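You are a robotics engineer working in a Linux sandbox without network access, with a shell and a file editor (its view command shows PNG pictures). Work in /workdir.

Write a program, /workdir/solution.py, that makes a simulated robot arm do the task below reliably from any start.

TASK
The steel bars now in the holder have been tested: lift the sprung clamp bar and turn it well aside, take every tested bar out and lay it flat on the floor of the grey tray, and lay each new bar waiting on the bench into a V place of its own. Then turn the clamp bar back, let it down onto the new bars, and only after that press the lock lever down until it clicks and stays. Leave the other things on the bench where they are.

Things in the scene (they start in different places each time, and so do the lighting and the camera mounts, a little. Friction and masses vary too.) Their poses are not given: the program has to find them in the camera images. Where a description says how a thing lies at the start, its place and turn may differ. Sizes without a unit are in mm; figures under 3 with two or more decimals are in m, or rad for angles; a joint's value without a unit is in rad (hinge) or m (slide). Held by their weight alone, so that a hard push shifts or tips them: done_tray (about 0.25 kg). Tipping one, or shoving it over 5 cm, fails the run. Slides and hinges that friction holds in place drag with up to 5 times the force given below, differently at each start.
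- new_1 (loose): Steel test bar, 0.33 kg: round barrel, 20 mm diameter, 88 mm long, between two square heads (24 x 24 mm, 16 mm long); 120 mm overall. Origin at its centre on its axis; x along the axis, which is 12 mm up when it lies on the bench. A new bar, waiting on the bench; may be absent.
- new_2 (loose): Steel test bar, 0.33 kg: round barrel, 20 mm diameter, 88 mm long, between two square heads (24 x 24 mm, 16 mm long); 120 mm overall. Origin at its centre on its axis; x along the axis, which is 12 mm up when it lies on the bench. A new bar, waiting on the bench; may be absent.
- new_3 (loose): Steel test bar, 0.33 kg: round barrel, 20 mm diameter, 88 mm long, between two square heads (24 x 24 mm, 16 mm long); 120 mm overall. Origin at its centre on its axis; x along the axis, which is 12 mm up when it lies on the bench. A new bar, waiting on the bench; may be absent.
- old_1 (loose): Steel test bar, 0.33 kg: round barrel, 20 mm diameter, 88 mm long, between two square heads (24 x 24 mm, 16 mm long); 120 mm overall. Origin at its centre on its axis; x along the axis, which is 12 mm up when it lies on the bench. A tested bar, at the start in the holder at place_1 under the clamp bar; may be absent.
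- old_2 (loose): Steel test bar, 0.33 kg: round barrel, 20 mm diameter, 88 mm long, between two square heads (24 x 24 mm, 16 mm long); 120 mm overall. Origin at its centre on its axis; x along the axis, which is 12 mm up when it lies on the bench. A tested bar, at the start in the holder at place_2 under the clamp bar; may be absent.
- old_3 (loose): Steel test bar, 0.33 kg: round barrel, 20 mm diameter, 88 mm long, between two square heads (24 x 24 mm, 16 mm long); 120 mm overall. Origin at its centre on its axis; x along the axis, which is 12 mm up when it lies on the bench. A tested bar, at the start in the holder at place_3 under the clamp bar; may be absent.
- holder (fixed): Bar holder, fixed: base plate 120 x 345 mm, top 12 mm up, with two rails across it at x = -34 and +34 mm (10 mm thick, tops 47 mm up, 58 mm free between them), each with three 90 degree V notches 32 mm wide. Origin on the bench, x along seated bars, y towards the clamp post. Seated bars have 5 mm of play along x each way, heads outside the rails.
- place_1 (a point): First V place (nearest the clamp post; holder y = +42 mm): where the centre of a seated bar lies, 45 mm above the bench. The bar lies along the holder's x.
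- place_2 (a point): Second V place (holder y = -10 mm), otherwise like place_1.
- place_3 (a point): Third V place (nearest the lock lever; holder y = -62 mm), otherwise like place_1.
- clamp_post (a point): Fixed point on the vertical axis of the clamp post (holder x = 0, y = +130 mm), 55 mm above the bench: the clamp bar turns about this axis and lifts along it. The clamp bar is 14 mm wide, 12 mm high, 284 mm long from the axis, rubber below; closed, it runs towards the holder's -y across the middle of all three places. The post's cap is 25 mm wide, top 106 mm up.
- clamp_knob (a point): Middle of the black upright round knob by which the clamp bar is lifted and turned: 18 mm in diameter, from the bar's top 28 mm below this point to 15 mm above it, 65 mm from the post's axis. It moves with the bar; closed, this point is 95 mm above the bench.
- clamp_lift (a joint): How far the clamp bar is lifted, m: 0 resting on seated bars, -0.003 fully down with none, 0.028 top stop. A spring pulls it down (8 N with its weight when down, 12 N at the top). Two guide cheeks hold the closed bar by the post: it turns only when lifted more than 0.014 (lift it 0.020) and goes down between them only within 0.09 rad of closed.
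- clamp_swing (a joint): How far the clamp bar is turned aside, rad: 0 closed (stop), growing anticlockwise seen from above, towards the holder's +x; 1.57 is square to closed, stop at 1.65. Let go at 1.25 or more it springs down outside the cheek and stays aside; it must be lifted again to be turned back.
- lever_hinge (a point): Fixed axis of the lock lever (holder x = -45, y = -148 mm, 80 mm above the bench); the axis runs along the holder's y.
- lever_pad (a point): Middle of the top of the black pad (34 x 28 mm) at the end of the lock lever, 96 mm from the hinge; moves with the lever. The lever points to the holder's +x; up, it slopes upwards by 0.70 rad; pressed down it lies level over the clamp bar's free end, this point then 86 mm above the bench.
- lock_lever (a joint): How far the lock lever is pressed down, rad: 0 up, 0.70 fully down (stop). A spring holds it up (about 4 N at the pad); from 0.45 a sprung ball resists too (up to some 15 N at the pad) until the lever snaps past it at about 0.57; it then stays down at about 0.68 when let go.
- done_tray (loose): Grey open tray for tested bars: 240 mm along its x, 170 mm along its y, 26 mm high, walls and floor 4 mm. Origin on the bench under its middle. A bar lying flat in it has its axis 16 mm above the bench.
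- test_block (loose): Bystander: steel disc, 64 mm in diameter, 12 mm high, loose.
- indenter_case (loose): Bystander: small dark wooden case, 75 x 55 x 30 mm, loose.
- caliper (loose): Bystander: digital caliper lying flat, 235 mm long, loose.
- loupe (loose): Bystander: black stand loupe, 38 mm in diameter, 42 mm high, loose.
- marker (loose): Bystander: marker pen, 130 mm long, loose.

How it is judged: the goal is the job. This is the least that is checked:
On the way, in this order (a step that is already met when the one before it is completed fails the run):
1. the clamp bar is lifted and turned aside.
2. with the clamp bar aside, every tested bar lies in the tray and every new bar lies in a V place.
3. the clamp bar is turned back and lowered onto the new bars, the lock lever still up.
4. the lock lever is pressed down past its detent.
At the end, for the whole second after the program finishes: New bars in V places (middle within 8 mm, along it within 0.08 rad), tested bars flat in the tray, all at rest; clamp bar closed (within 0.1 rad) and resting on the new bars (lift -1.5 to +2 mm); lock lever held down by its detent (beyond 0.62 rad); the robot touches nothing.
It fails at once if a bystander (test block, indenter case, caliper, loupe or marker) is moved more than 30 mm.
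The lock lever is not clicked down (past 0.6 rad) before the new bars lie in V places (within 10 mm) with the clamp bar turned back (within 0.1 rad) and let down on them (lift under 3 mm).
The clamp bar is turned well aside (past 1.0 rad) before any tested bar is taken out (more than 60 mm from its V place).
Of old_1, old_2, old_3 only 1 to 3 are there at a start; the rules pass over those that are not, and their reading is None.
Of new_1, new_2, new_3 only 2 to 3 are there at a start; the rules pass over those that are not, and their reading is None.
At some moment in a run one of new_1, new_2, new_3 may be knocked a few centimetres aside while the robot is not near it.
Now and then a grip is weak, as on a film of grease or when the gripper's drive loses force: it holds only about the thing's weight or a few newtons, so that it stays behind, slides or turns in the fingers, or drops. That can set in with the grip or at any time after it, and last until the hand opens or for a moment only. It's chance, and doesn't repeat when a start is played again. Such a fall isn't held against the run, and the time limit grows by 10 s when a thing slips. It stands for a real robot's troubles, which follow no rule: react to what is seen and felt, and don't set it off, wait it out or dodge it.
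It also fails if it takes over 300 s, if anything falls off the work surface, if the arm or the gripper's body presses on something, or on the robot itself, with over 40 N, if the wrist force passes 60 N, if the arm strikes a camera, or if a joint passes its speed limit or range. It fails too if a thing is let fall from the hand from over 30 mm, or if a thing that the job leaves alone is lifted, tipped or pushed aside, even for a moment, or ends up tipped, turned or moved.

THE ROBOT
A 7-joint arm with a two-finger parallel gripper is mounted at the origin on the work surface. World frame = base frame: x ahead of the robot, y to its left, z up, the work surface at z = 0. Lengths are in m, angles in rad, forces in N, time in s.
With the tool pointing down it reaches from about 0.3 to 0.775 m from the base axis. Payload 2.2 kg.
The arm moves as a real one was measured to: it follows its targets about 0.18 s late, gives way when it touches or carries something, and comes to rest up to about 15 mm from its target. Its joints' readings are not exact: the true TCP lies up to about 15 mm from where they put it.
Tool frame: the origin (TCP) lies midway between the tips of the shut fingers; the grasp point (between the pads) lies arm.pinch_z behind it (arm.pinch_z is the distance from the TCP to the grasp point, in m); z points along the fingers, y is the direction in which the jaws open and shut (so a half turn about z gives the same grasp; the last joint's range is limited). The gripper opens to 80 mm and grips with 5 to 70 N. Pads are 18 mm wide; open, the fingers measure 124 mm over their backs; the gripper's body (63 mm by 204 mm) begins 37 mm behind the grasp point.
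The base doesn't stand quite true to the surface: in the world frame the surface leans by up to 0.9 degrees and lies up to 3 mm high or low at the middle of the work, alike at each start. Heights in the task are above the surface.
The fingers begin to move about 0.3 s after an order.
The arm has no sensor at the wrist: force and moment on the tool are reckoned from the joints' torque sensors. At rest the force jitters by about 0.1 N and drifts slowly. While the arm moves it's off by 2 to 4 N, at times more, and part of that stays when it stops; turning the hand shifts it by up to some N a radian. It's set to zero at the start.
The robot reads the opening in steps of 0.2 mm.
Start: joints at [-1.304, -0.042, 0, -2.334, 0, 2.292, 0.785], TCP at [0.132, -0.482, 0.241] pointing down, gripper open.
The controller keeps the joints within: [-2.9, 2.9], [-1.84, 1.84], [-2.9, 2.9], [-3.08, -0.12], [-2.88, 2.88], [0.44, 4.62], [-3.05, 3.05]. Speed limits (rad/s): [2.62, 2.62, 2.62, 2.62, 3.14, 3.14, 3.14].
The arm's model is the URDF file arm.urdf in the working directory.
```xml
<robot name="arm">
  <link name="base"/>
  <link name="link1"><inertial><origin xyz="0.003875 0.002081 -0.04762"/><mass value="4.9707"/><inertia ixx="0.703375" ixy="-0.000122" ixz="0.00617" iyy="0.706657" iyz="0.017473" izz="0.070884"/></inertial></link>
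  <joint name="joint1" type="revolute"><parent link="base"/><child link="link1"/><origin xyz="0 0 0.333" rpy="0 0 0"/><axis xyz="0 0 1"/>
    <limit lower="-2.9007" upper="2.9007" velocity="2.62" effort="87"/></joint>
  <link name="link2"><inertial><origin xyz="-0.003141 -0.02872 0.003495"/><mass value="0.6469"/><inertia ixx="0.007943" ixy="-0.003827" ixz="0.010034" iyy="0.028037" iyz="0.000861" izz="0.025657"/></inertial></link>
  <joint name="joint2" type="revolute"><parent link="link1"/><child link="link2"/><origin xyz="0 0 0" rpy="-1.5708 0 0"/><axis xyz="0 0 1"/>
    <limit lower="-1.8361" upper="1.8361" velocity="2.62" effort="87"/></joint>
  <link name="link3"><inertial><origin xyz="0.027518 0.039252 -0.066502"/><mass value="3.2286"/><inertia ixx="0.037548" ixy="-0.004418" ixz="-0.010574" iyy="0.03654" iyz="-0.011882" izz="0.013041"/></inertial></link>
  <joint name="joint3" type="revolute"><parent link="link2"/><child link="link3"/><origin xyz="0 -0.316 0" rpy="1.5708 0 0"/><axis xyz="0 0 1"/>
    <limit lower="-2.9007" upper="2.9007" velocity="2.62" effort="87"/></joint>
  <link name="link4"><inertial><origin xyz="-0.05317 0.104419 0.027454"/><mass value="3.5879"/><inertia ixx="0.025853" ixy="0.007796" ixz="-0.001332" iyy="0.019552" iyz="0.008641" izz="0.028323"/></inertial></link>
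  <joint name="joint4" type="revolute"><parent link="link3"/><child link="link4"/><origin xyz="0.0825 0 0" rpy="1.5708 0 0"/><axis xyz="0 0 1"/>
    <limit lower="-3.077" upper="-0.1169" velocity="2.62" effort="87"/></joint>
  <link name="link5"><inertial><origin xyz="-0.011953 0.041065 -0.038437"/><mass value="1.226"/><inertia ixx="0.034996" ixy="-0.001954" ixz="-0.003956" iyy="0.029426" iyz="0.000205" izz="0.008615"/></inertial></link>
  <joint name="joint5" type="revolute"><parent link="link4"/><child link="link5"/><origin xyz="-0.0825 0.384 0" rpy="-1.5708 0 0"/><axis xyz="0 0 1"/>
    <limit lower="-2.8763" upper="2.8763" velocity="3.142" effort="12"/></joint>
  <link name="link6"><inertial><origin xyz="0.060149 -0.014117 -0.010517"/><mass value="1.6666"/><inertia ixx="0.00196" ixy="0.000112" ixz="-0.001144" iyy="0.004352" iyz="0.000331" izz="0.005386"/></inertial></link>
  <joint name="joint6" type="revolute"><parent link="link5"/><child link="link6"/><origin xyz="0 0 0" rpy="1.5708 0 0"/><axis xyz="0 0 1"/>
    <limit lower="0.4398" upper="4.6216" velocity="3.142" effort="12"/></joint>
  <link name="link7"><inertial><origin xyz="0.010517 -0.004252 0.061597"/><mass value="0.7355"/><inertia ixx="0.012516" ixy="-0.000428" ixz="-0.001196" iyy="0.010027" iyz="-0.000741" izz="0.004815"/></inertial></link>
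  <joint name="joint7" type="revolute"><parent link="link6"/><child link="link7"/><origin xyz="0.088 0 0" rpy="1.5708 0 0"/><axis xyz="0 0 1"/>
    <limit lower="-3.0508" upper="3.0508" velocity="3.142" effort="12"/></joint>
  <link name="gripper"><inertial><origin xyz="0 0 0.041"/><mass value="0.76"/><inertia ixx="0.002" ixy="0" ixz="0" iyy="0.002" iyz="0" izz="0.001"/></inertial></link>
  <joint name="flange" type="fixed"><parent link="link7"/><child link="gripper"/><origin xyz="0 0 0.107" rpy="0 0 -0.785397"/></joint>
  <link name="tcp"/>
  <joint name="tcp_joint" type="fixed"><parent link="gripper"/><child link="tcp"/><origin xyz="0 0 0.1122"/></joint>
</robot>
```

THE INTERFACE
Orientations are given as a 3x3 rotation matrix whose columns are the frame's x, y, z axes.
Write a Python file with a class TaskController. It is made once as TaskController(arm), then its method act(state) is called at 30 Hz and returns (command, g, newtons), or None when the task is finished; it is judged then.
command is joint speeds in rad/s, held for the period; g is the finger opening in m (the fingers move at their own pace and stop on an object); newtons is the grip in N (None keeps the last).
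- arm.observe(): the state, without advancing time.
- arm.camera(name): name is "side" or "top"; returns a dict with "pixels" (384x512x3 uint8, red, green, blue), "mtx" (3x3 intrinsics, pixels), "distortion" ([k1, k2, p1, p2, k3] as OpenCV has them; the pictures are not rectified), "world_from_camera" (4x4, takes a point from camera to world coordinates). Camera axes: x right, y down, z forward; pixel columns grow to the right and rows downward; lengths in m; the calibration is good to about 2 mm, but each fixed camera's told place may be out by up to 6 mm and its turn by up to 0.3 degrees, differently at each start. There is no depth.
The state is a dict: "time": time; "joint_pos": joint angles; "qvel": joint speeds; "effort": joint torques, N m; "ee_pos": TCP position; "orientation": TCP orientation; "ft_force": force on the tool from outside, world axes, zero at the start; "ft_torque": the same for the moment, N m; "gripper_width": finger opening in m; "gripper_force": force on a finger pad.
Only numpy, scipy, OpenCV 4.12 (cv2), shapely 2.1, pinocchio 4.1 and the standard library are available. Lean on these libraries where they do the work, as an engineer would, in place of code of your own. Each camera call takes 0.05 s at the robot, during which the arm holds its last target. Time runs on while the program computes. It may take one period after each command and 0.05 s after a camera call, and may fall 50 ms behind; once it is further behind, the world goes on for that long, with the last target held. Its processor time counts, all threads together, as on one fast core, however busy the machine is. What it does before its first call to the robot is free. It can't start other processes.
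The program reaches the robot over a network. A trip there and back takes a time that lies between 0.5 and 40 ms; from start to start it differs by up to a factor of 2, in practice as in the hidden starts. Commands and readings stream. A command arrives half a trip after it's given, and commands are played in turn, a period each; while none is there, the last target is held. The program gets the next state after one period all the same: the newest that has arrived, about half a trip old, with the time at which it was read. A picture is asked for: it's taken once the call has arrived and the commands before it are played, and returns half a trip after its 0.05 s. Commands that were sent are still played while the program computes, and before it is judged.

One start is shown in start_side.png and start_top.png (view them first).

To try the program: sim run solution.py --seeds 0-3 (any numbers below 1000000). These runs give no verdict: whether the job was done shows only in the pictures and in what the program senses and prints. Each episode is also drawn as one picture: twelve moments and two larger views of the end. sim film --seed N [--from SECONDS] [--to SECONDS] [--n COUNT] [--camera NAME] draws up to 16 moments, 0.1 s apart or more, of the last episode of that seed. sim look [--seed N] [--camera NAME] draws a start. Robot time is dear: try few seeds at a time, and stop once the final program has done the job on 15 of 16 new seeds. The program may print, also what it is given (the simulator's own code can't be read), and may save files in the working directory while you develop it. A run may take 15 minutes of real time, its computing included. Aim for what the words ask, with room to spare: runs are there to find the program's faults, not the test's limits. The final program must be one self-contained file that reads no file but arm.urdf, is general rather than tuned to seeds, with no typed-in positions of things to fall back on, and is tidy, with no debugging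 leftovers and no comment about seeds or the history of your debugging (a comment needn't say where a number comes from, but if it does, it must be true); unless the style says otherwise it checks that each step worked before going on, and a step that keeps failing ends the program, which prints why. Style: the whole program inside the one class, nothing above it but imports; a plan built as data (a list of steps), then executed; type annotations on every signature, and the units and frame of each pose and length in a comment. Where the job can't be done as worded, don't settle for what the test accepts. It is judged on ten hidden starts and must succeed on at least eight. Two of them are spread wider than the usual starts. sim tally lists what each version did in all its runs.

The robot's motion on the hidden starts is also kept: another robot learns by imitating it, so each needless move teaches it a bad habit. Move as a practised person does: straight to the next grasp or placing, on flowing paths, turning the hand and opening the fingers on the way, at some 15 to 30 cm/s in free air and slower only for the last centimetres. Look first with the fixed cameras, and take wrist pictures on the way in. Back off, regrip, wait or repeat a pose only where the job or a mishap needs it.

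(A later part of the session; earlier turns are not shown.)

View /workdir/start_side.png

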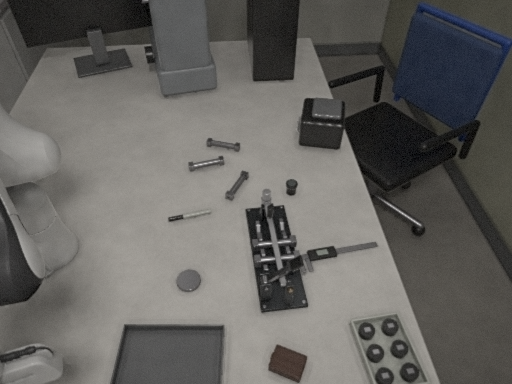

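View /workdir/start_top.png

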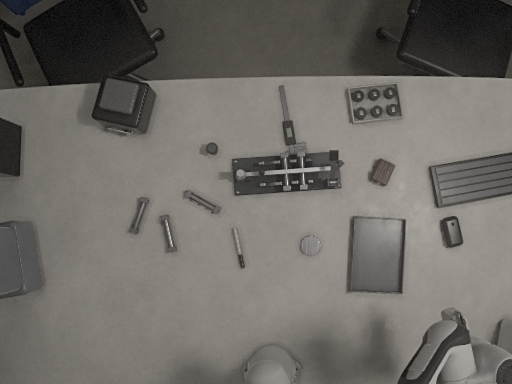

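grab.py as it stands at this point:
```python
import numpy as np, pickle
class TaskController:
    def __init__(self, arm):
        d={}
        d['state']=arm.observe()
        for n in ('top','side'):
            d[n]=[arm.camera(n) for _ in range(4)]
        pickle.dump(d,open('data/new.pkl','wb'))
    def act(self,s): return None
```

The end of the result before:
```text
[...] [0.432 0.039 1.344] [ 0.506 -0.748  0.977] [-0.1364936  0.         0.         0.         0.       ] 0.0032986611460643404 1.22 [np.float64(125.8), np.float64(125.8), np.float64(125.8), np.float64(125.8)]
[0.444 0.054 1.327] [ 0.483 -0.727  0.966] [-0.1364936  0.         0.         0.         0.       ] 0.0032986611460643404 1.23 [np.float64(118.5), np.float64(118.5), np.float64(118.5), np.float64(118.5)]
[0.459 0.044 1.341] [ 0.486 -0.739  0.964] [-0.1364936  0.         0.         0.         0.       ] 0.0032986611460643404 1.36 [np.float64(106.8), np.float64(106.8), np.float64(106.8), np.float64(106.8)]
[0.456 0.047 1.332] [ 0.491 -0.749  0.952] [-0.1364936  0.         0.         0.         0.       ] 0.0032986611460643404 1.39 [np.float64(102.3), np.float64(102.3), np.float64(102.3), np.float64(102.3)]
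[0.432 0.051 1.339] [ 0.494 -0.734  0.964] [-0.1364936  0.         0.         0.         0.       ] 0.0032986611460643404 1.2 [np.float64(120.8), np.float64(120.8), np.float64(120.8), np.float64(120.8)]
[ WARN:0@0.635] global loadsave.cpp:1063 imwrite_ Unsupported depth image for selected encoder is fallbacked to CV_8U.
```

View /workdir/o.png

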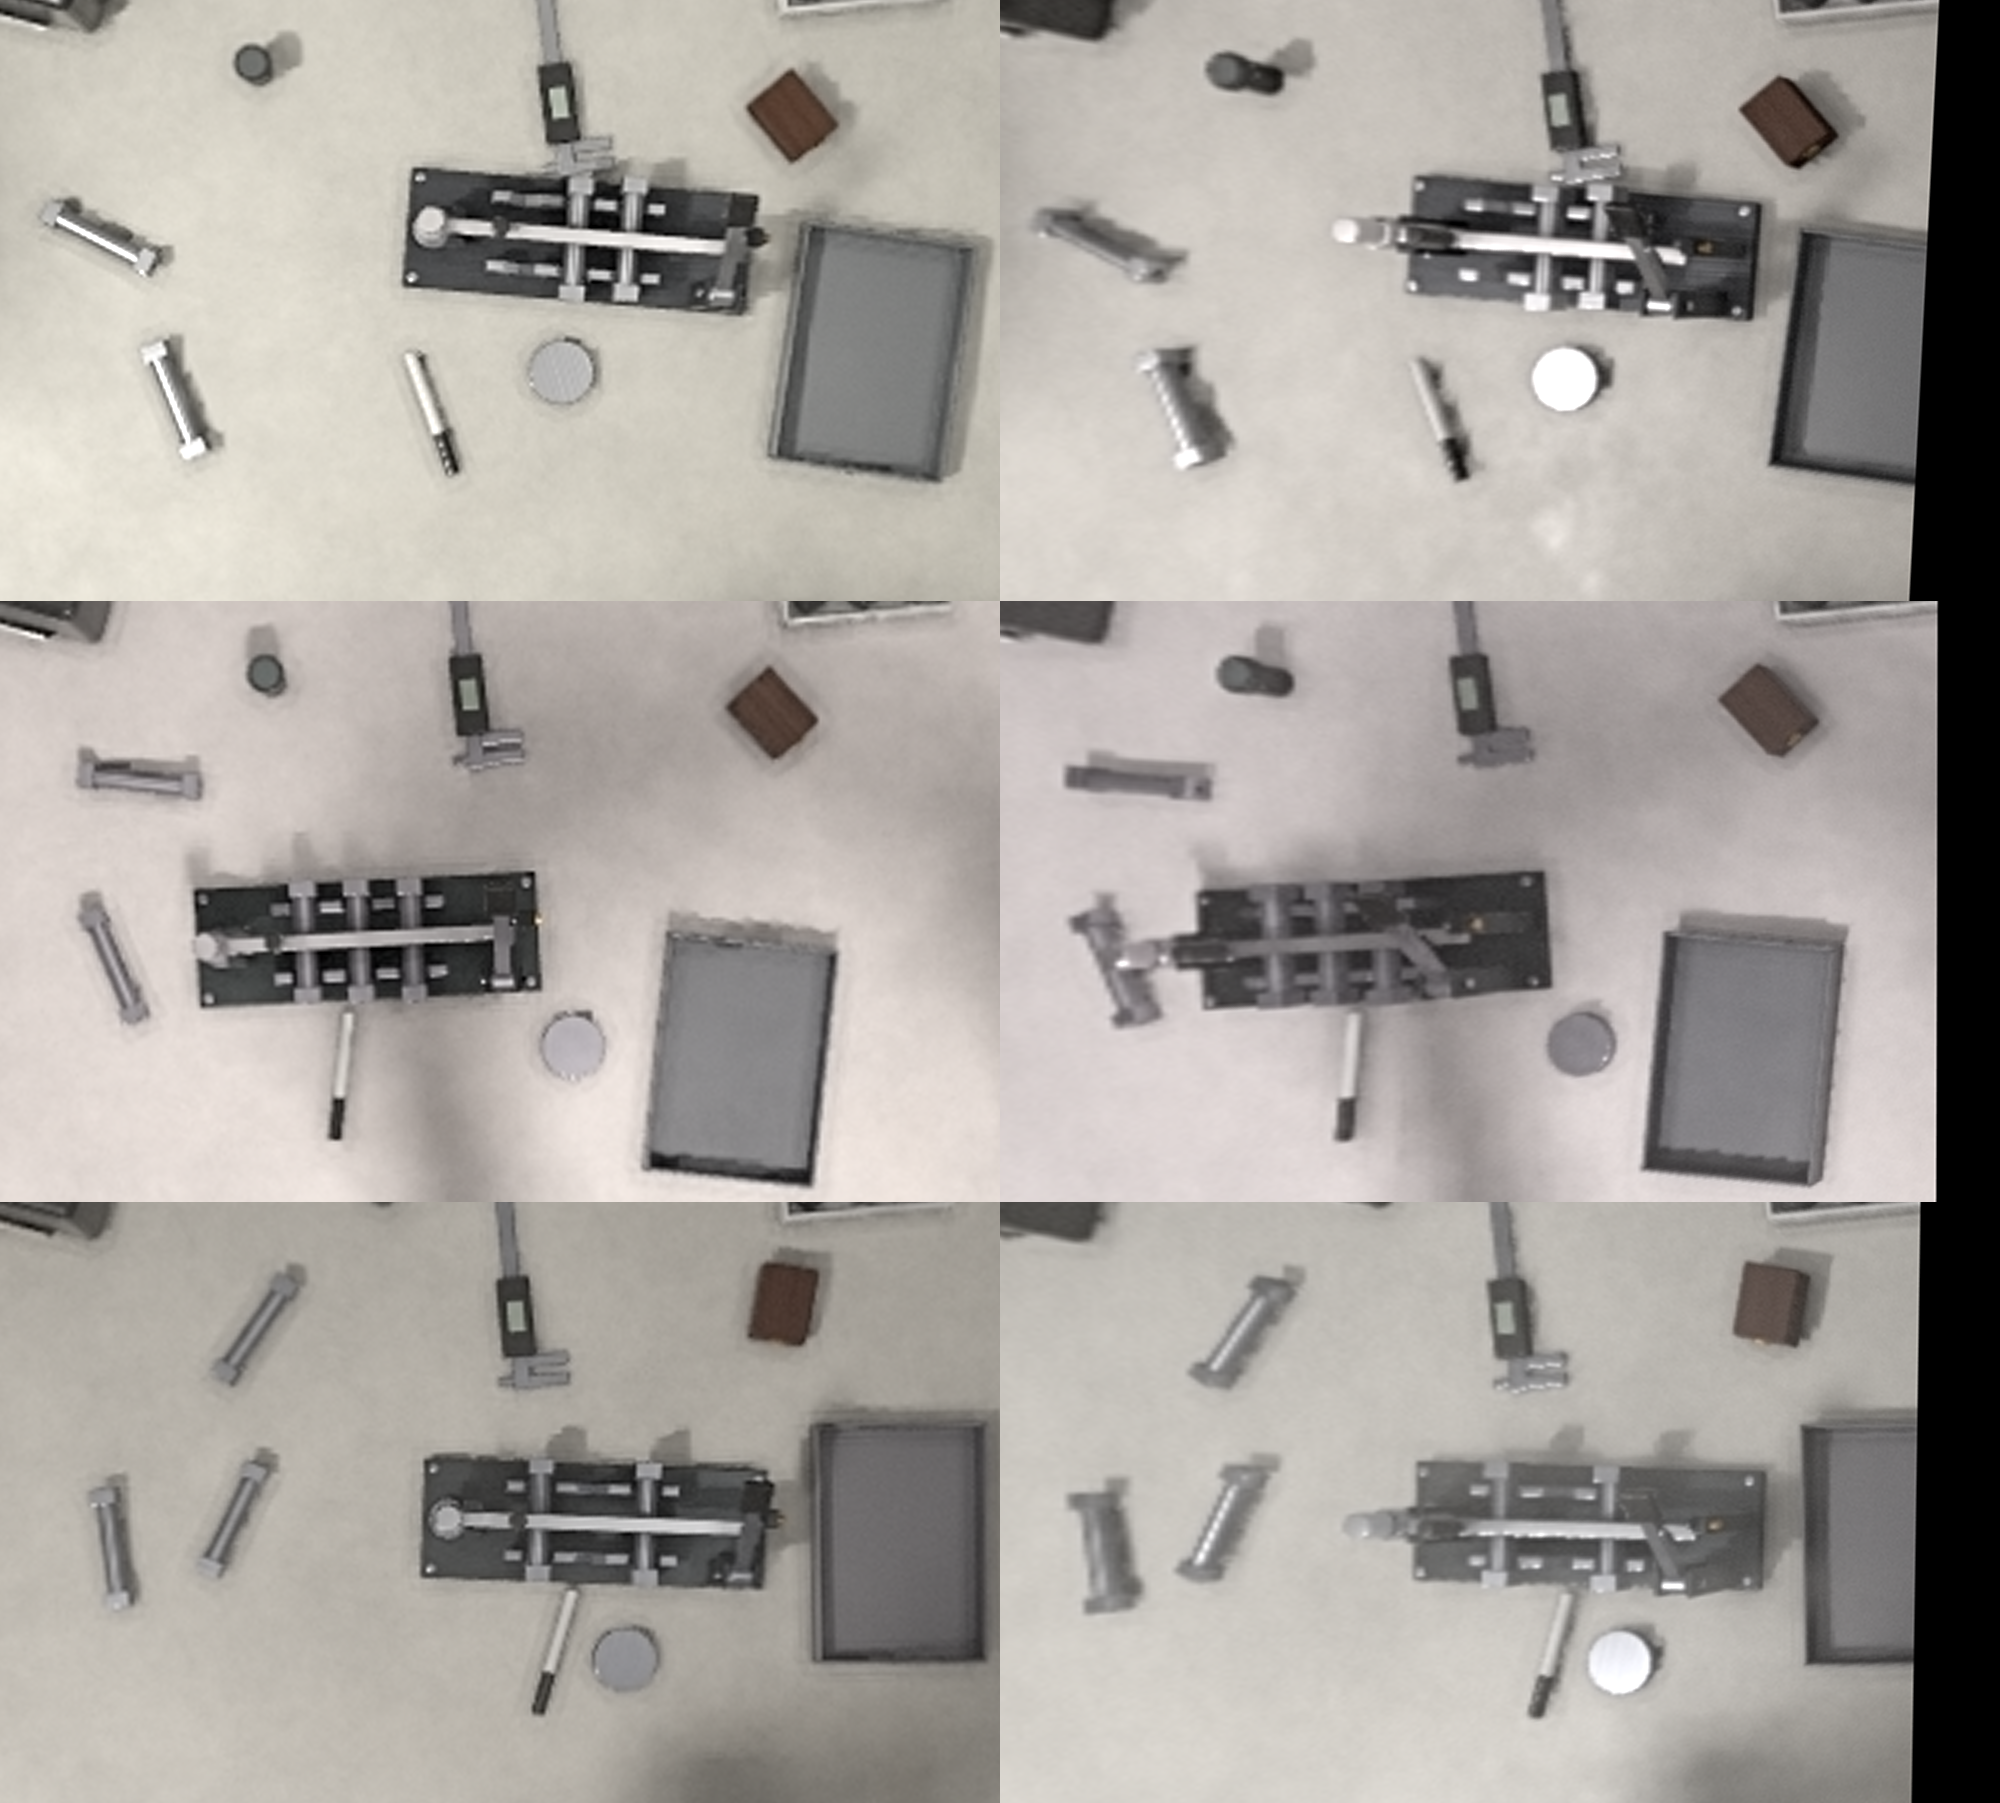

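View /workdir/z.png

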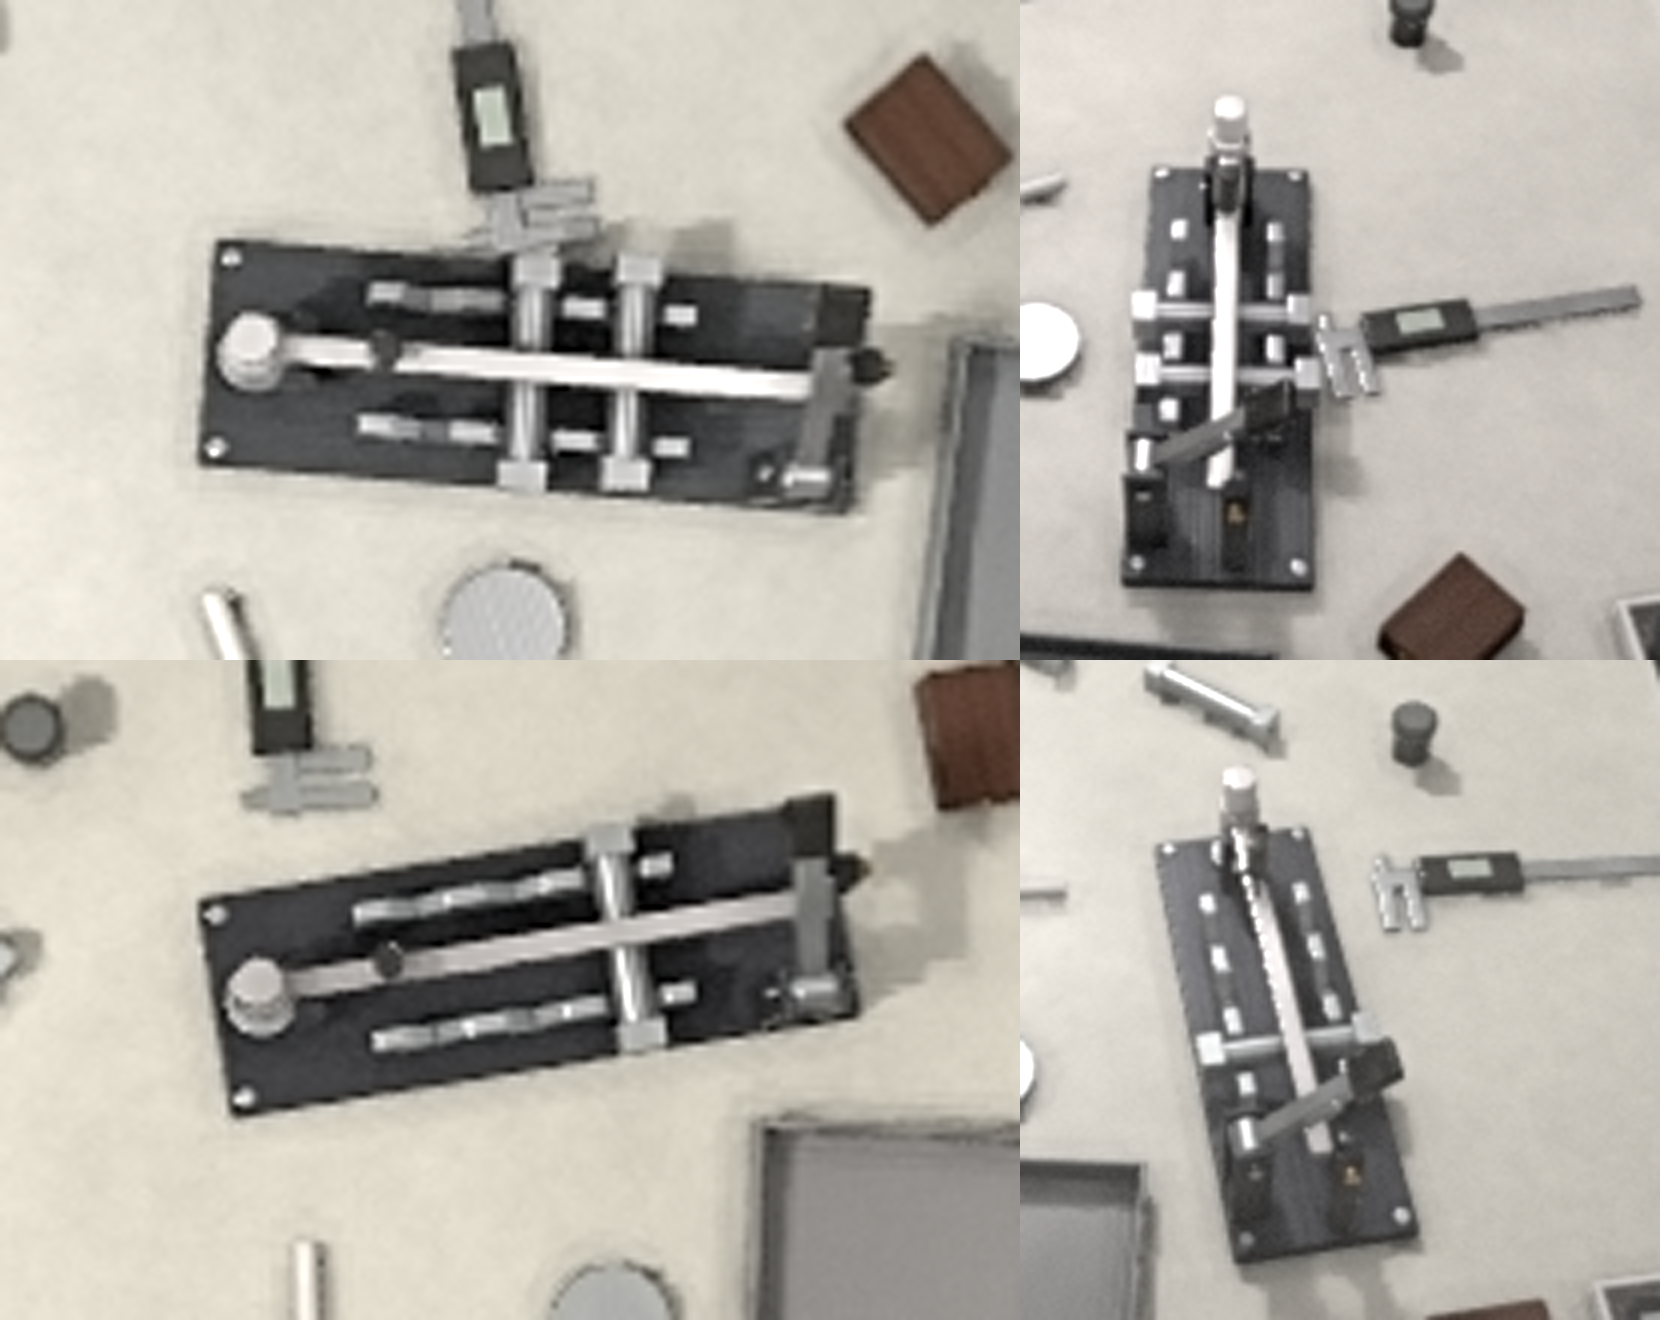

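```bash
cd /workdir; cat > exp1.py <<'E'
import numpy as np, pickle, pinocchio as pin
class TaskController:
    def __init__(self, arm):
        self.arm=arm
        self.m=pin.buildModelFromUrdf('arm.urdf'); self.d=self.m.createData(); self.f=self.m.getFrameId('tcp')
        self.s=arm.observe(); self.qt=self.s['joint_pos'].copy(); self.log=[]; self.pics=[]; self.g=0.08
        self.gen=self.run()
    def fk(self,q):
        pin.framesForwardKinematics(self.m,self.d,q); M=self.d.oMf[self.f]; return M.translation.copy(),M.rotation.copy()
    def ik(self,p,yaw,q):
        R=pin.exp3(np.array([0,0,yaw]))@np.diag([1.,-1,-1]); q=q.copy()
        for _ in range(4):
            a,B=self.fk(q); e=np.r_[p-a,pin.log3(R@B.T)]
            J=pin.computeFrameJacobian(self.m,self.d,q,self.f,pin.LOCAL_WORLD_ALIGNED)
            k=[0,1,3,4,5,6]; q[k]+=np.linalg.solve(J[:,k],e)
        return q
    def move(self,p,yaw,T,stop=None):
        a,B=self.fk(self.qt); y0=np.arctan2(B[1,0],B[0,0]); n=int(T*30); f0=self.s['ft_force'][2]
        for i in range(1,n+1):
            t=i/n; u=t if stop else t**3*(10-15*t+6*t*t)
            yield self.ik(a+(np.array(p)-a)*u,y0+(yaw-y0)*u,self.qt)
            if stop and self.s['ft_force'][2]-f0>stop: return
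    def wait(self,T):
        for i in range(int(T*30)): yield self.qt
    def pic(self):
        self.pics.append(dict(state=self.s,top=self.arm.camera('top'),side=self.arm.camera('side')))
    def run(self):
        self.pic()
        for p,y,T,g in [((.45,-.25,.2),0,2.5,.08),((.55,0,.2),1.57,2,.04),((.55,0,.14),0,2,.04),((.55,.1,.14),-1.57,2,.04),((.4,.3,.15),0,2,.06),((.35,.2,.06),0.7,2,.06)]:
            self.g=g
            yield from self.move(p,y,T); yield from self.wait(1); self.pic()
        for p in [(.36,.2,.06),(.35,.2,.06),(.35,.21,.06),(.35,.2,.06)]:
            yield from self.move(p,.7,1); yield from self.wait(.5)
        yield from self.move((.35,.2,-.04),.7,4,15); yield from self.wait(1); self.pic()
        yield from self.move((.35,.2,.1),.7,1.5);yield from self.wait(1)
        pickle.dump((self.log,self.pics),open('data/new.pkl','wb'))
    def act(self,s):
        self.s=s
        try: q=next(self.gen)
        except StopIteration: return None
        v=(q-self.qt)*30; self.qt=q.copy(); self.log.append(dict(s,qt=q.copy(),pt=self.fk(q)[0],g=self.g))
        return v,self.g,40
E
for s in 3 13; do sim run exp1.py --seeds $s; mv data/new.pkl data/e$s.pkl; done
cat > plot.py <<'E'
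import cv2,numpy as np
def plot(t,panels,fn='p.png',W=1800,H=220):
    out=[]
    for name,Y in panels:
        Y=np.asarray(Y,float).reshape(len(t),-1); im=np.full((H,W,3),255,np.uint8); lo,hi=np.nanmin(Y),np.nanmax(Y)+1e-9
        X=60+(t-t[0])/(t[-1]-t[0])*(W-70); f=lambda y:H-15-(y-lo)/(hi-lo)*(H-30)
        st=10**np.floor(np.log10((hi-lo)/2)); st*= 1 if (hi-lo)/st<9 else 2
        for v in np.arange(np.ceil(lo/st)*st,hi,st):
            cv2.line(im,(60,int(f(v))),(W,int(f(v))),(220,)*3); cv2.putText(im,'%.3g'%(round(v,6)),(2,int(f(v))+4),0,.4,(0,0,0))
        for v in np.arange(np.ceil(t[0]),t[-1],1 if t[-1]-t[0]<45 else 2):
            x=int(np.interp(v,t,X)); cv2.line(im,(x,0),(x,H),(230,)*3); cv2.putText(im,'%d'%v,(x,H-2),0,.4,(0,0,0))
        for k in range(Y.shape[1]):
            cv2.polylines(im,[np.c_[X,f(Y[:,k])].astype(np.int32)],0,[(0,0,255),(0,160,0),(255,0,0),(0,160,200),(200,0,200),(200,200,0),(0,0,0)][k],1,cv2.LINE_AA)
        cv2.putText(im,name,(70,14),0,.5,(0,0,0)); out.append(im)
    cv2.imwrite(fn,np.vstack(out))
E
cat > a1.py <<'E'
import pickle,numpy as np,cv2
from plot import plot
log,pics=pickle.load(open('data/e3.pkl','rb'))
A=lambda k:np.array([l[k] for l in log])
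t=A('time')
plot(t,[('p',A('ee_pos')),('err mm',1e3*(A('ee_pos')-A('pt'))),('err delayed',1e3*(A('ee_pos')-np.roll(A('pt'),6,0))*(t>1)[:,None]),('qerr',(A('joint_pos')-np.roll(A('qt'),6,0))*(t>1)[:,None]),('F',A('ft_force')),('T',A('ft_torque')),('w',np.c_[A('g'),A('gripper_width')]),('dt',np.gradient(t))])
cv2.imwrite('z.png',np.vstack([np.hstack([cv2.resize(p[n]['pixels'][...,::-1],None,fx=1,fy=1) for p in pics[k:k+4]]) for k in (0,4) for n in('top','side')]))
E
python a1.py
```

View /workdir/p.png

View /workdir/z.png

```text
seed 3: ran (32.97 s)
  peaks (forces smoothed over 0.04 s; joint_speed as a share of its limit): {'wrist_N': 13.1, 'joint_speed': 0.51}
seed 3 drawn, picture: /workdir/pics/film_34_3.png
1 run
seed 13: ran (33.0 s)
  peaks (forces smoothed over 0.04 s; joint_speed as a share of its limit): {'wrist_N': 13.09, 'joint_speed': 0.51}
seed 13 drawn, picture: /workdir/pics/film_35_13.png
1 run
```

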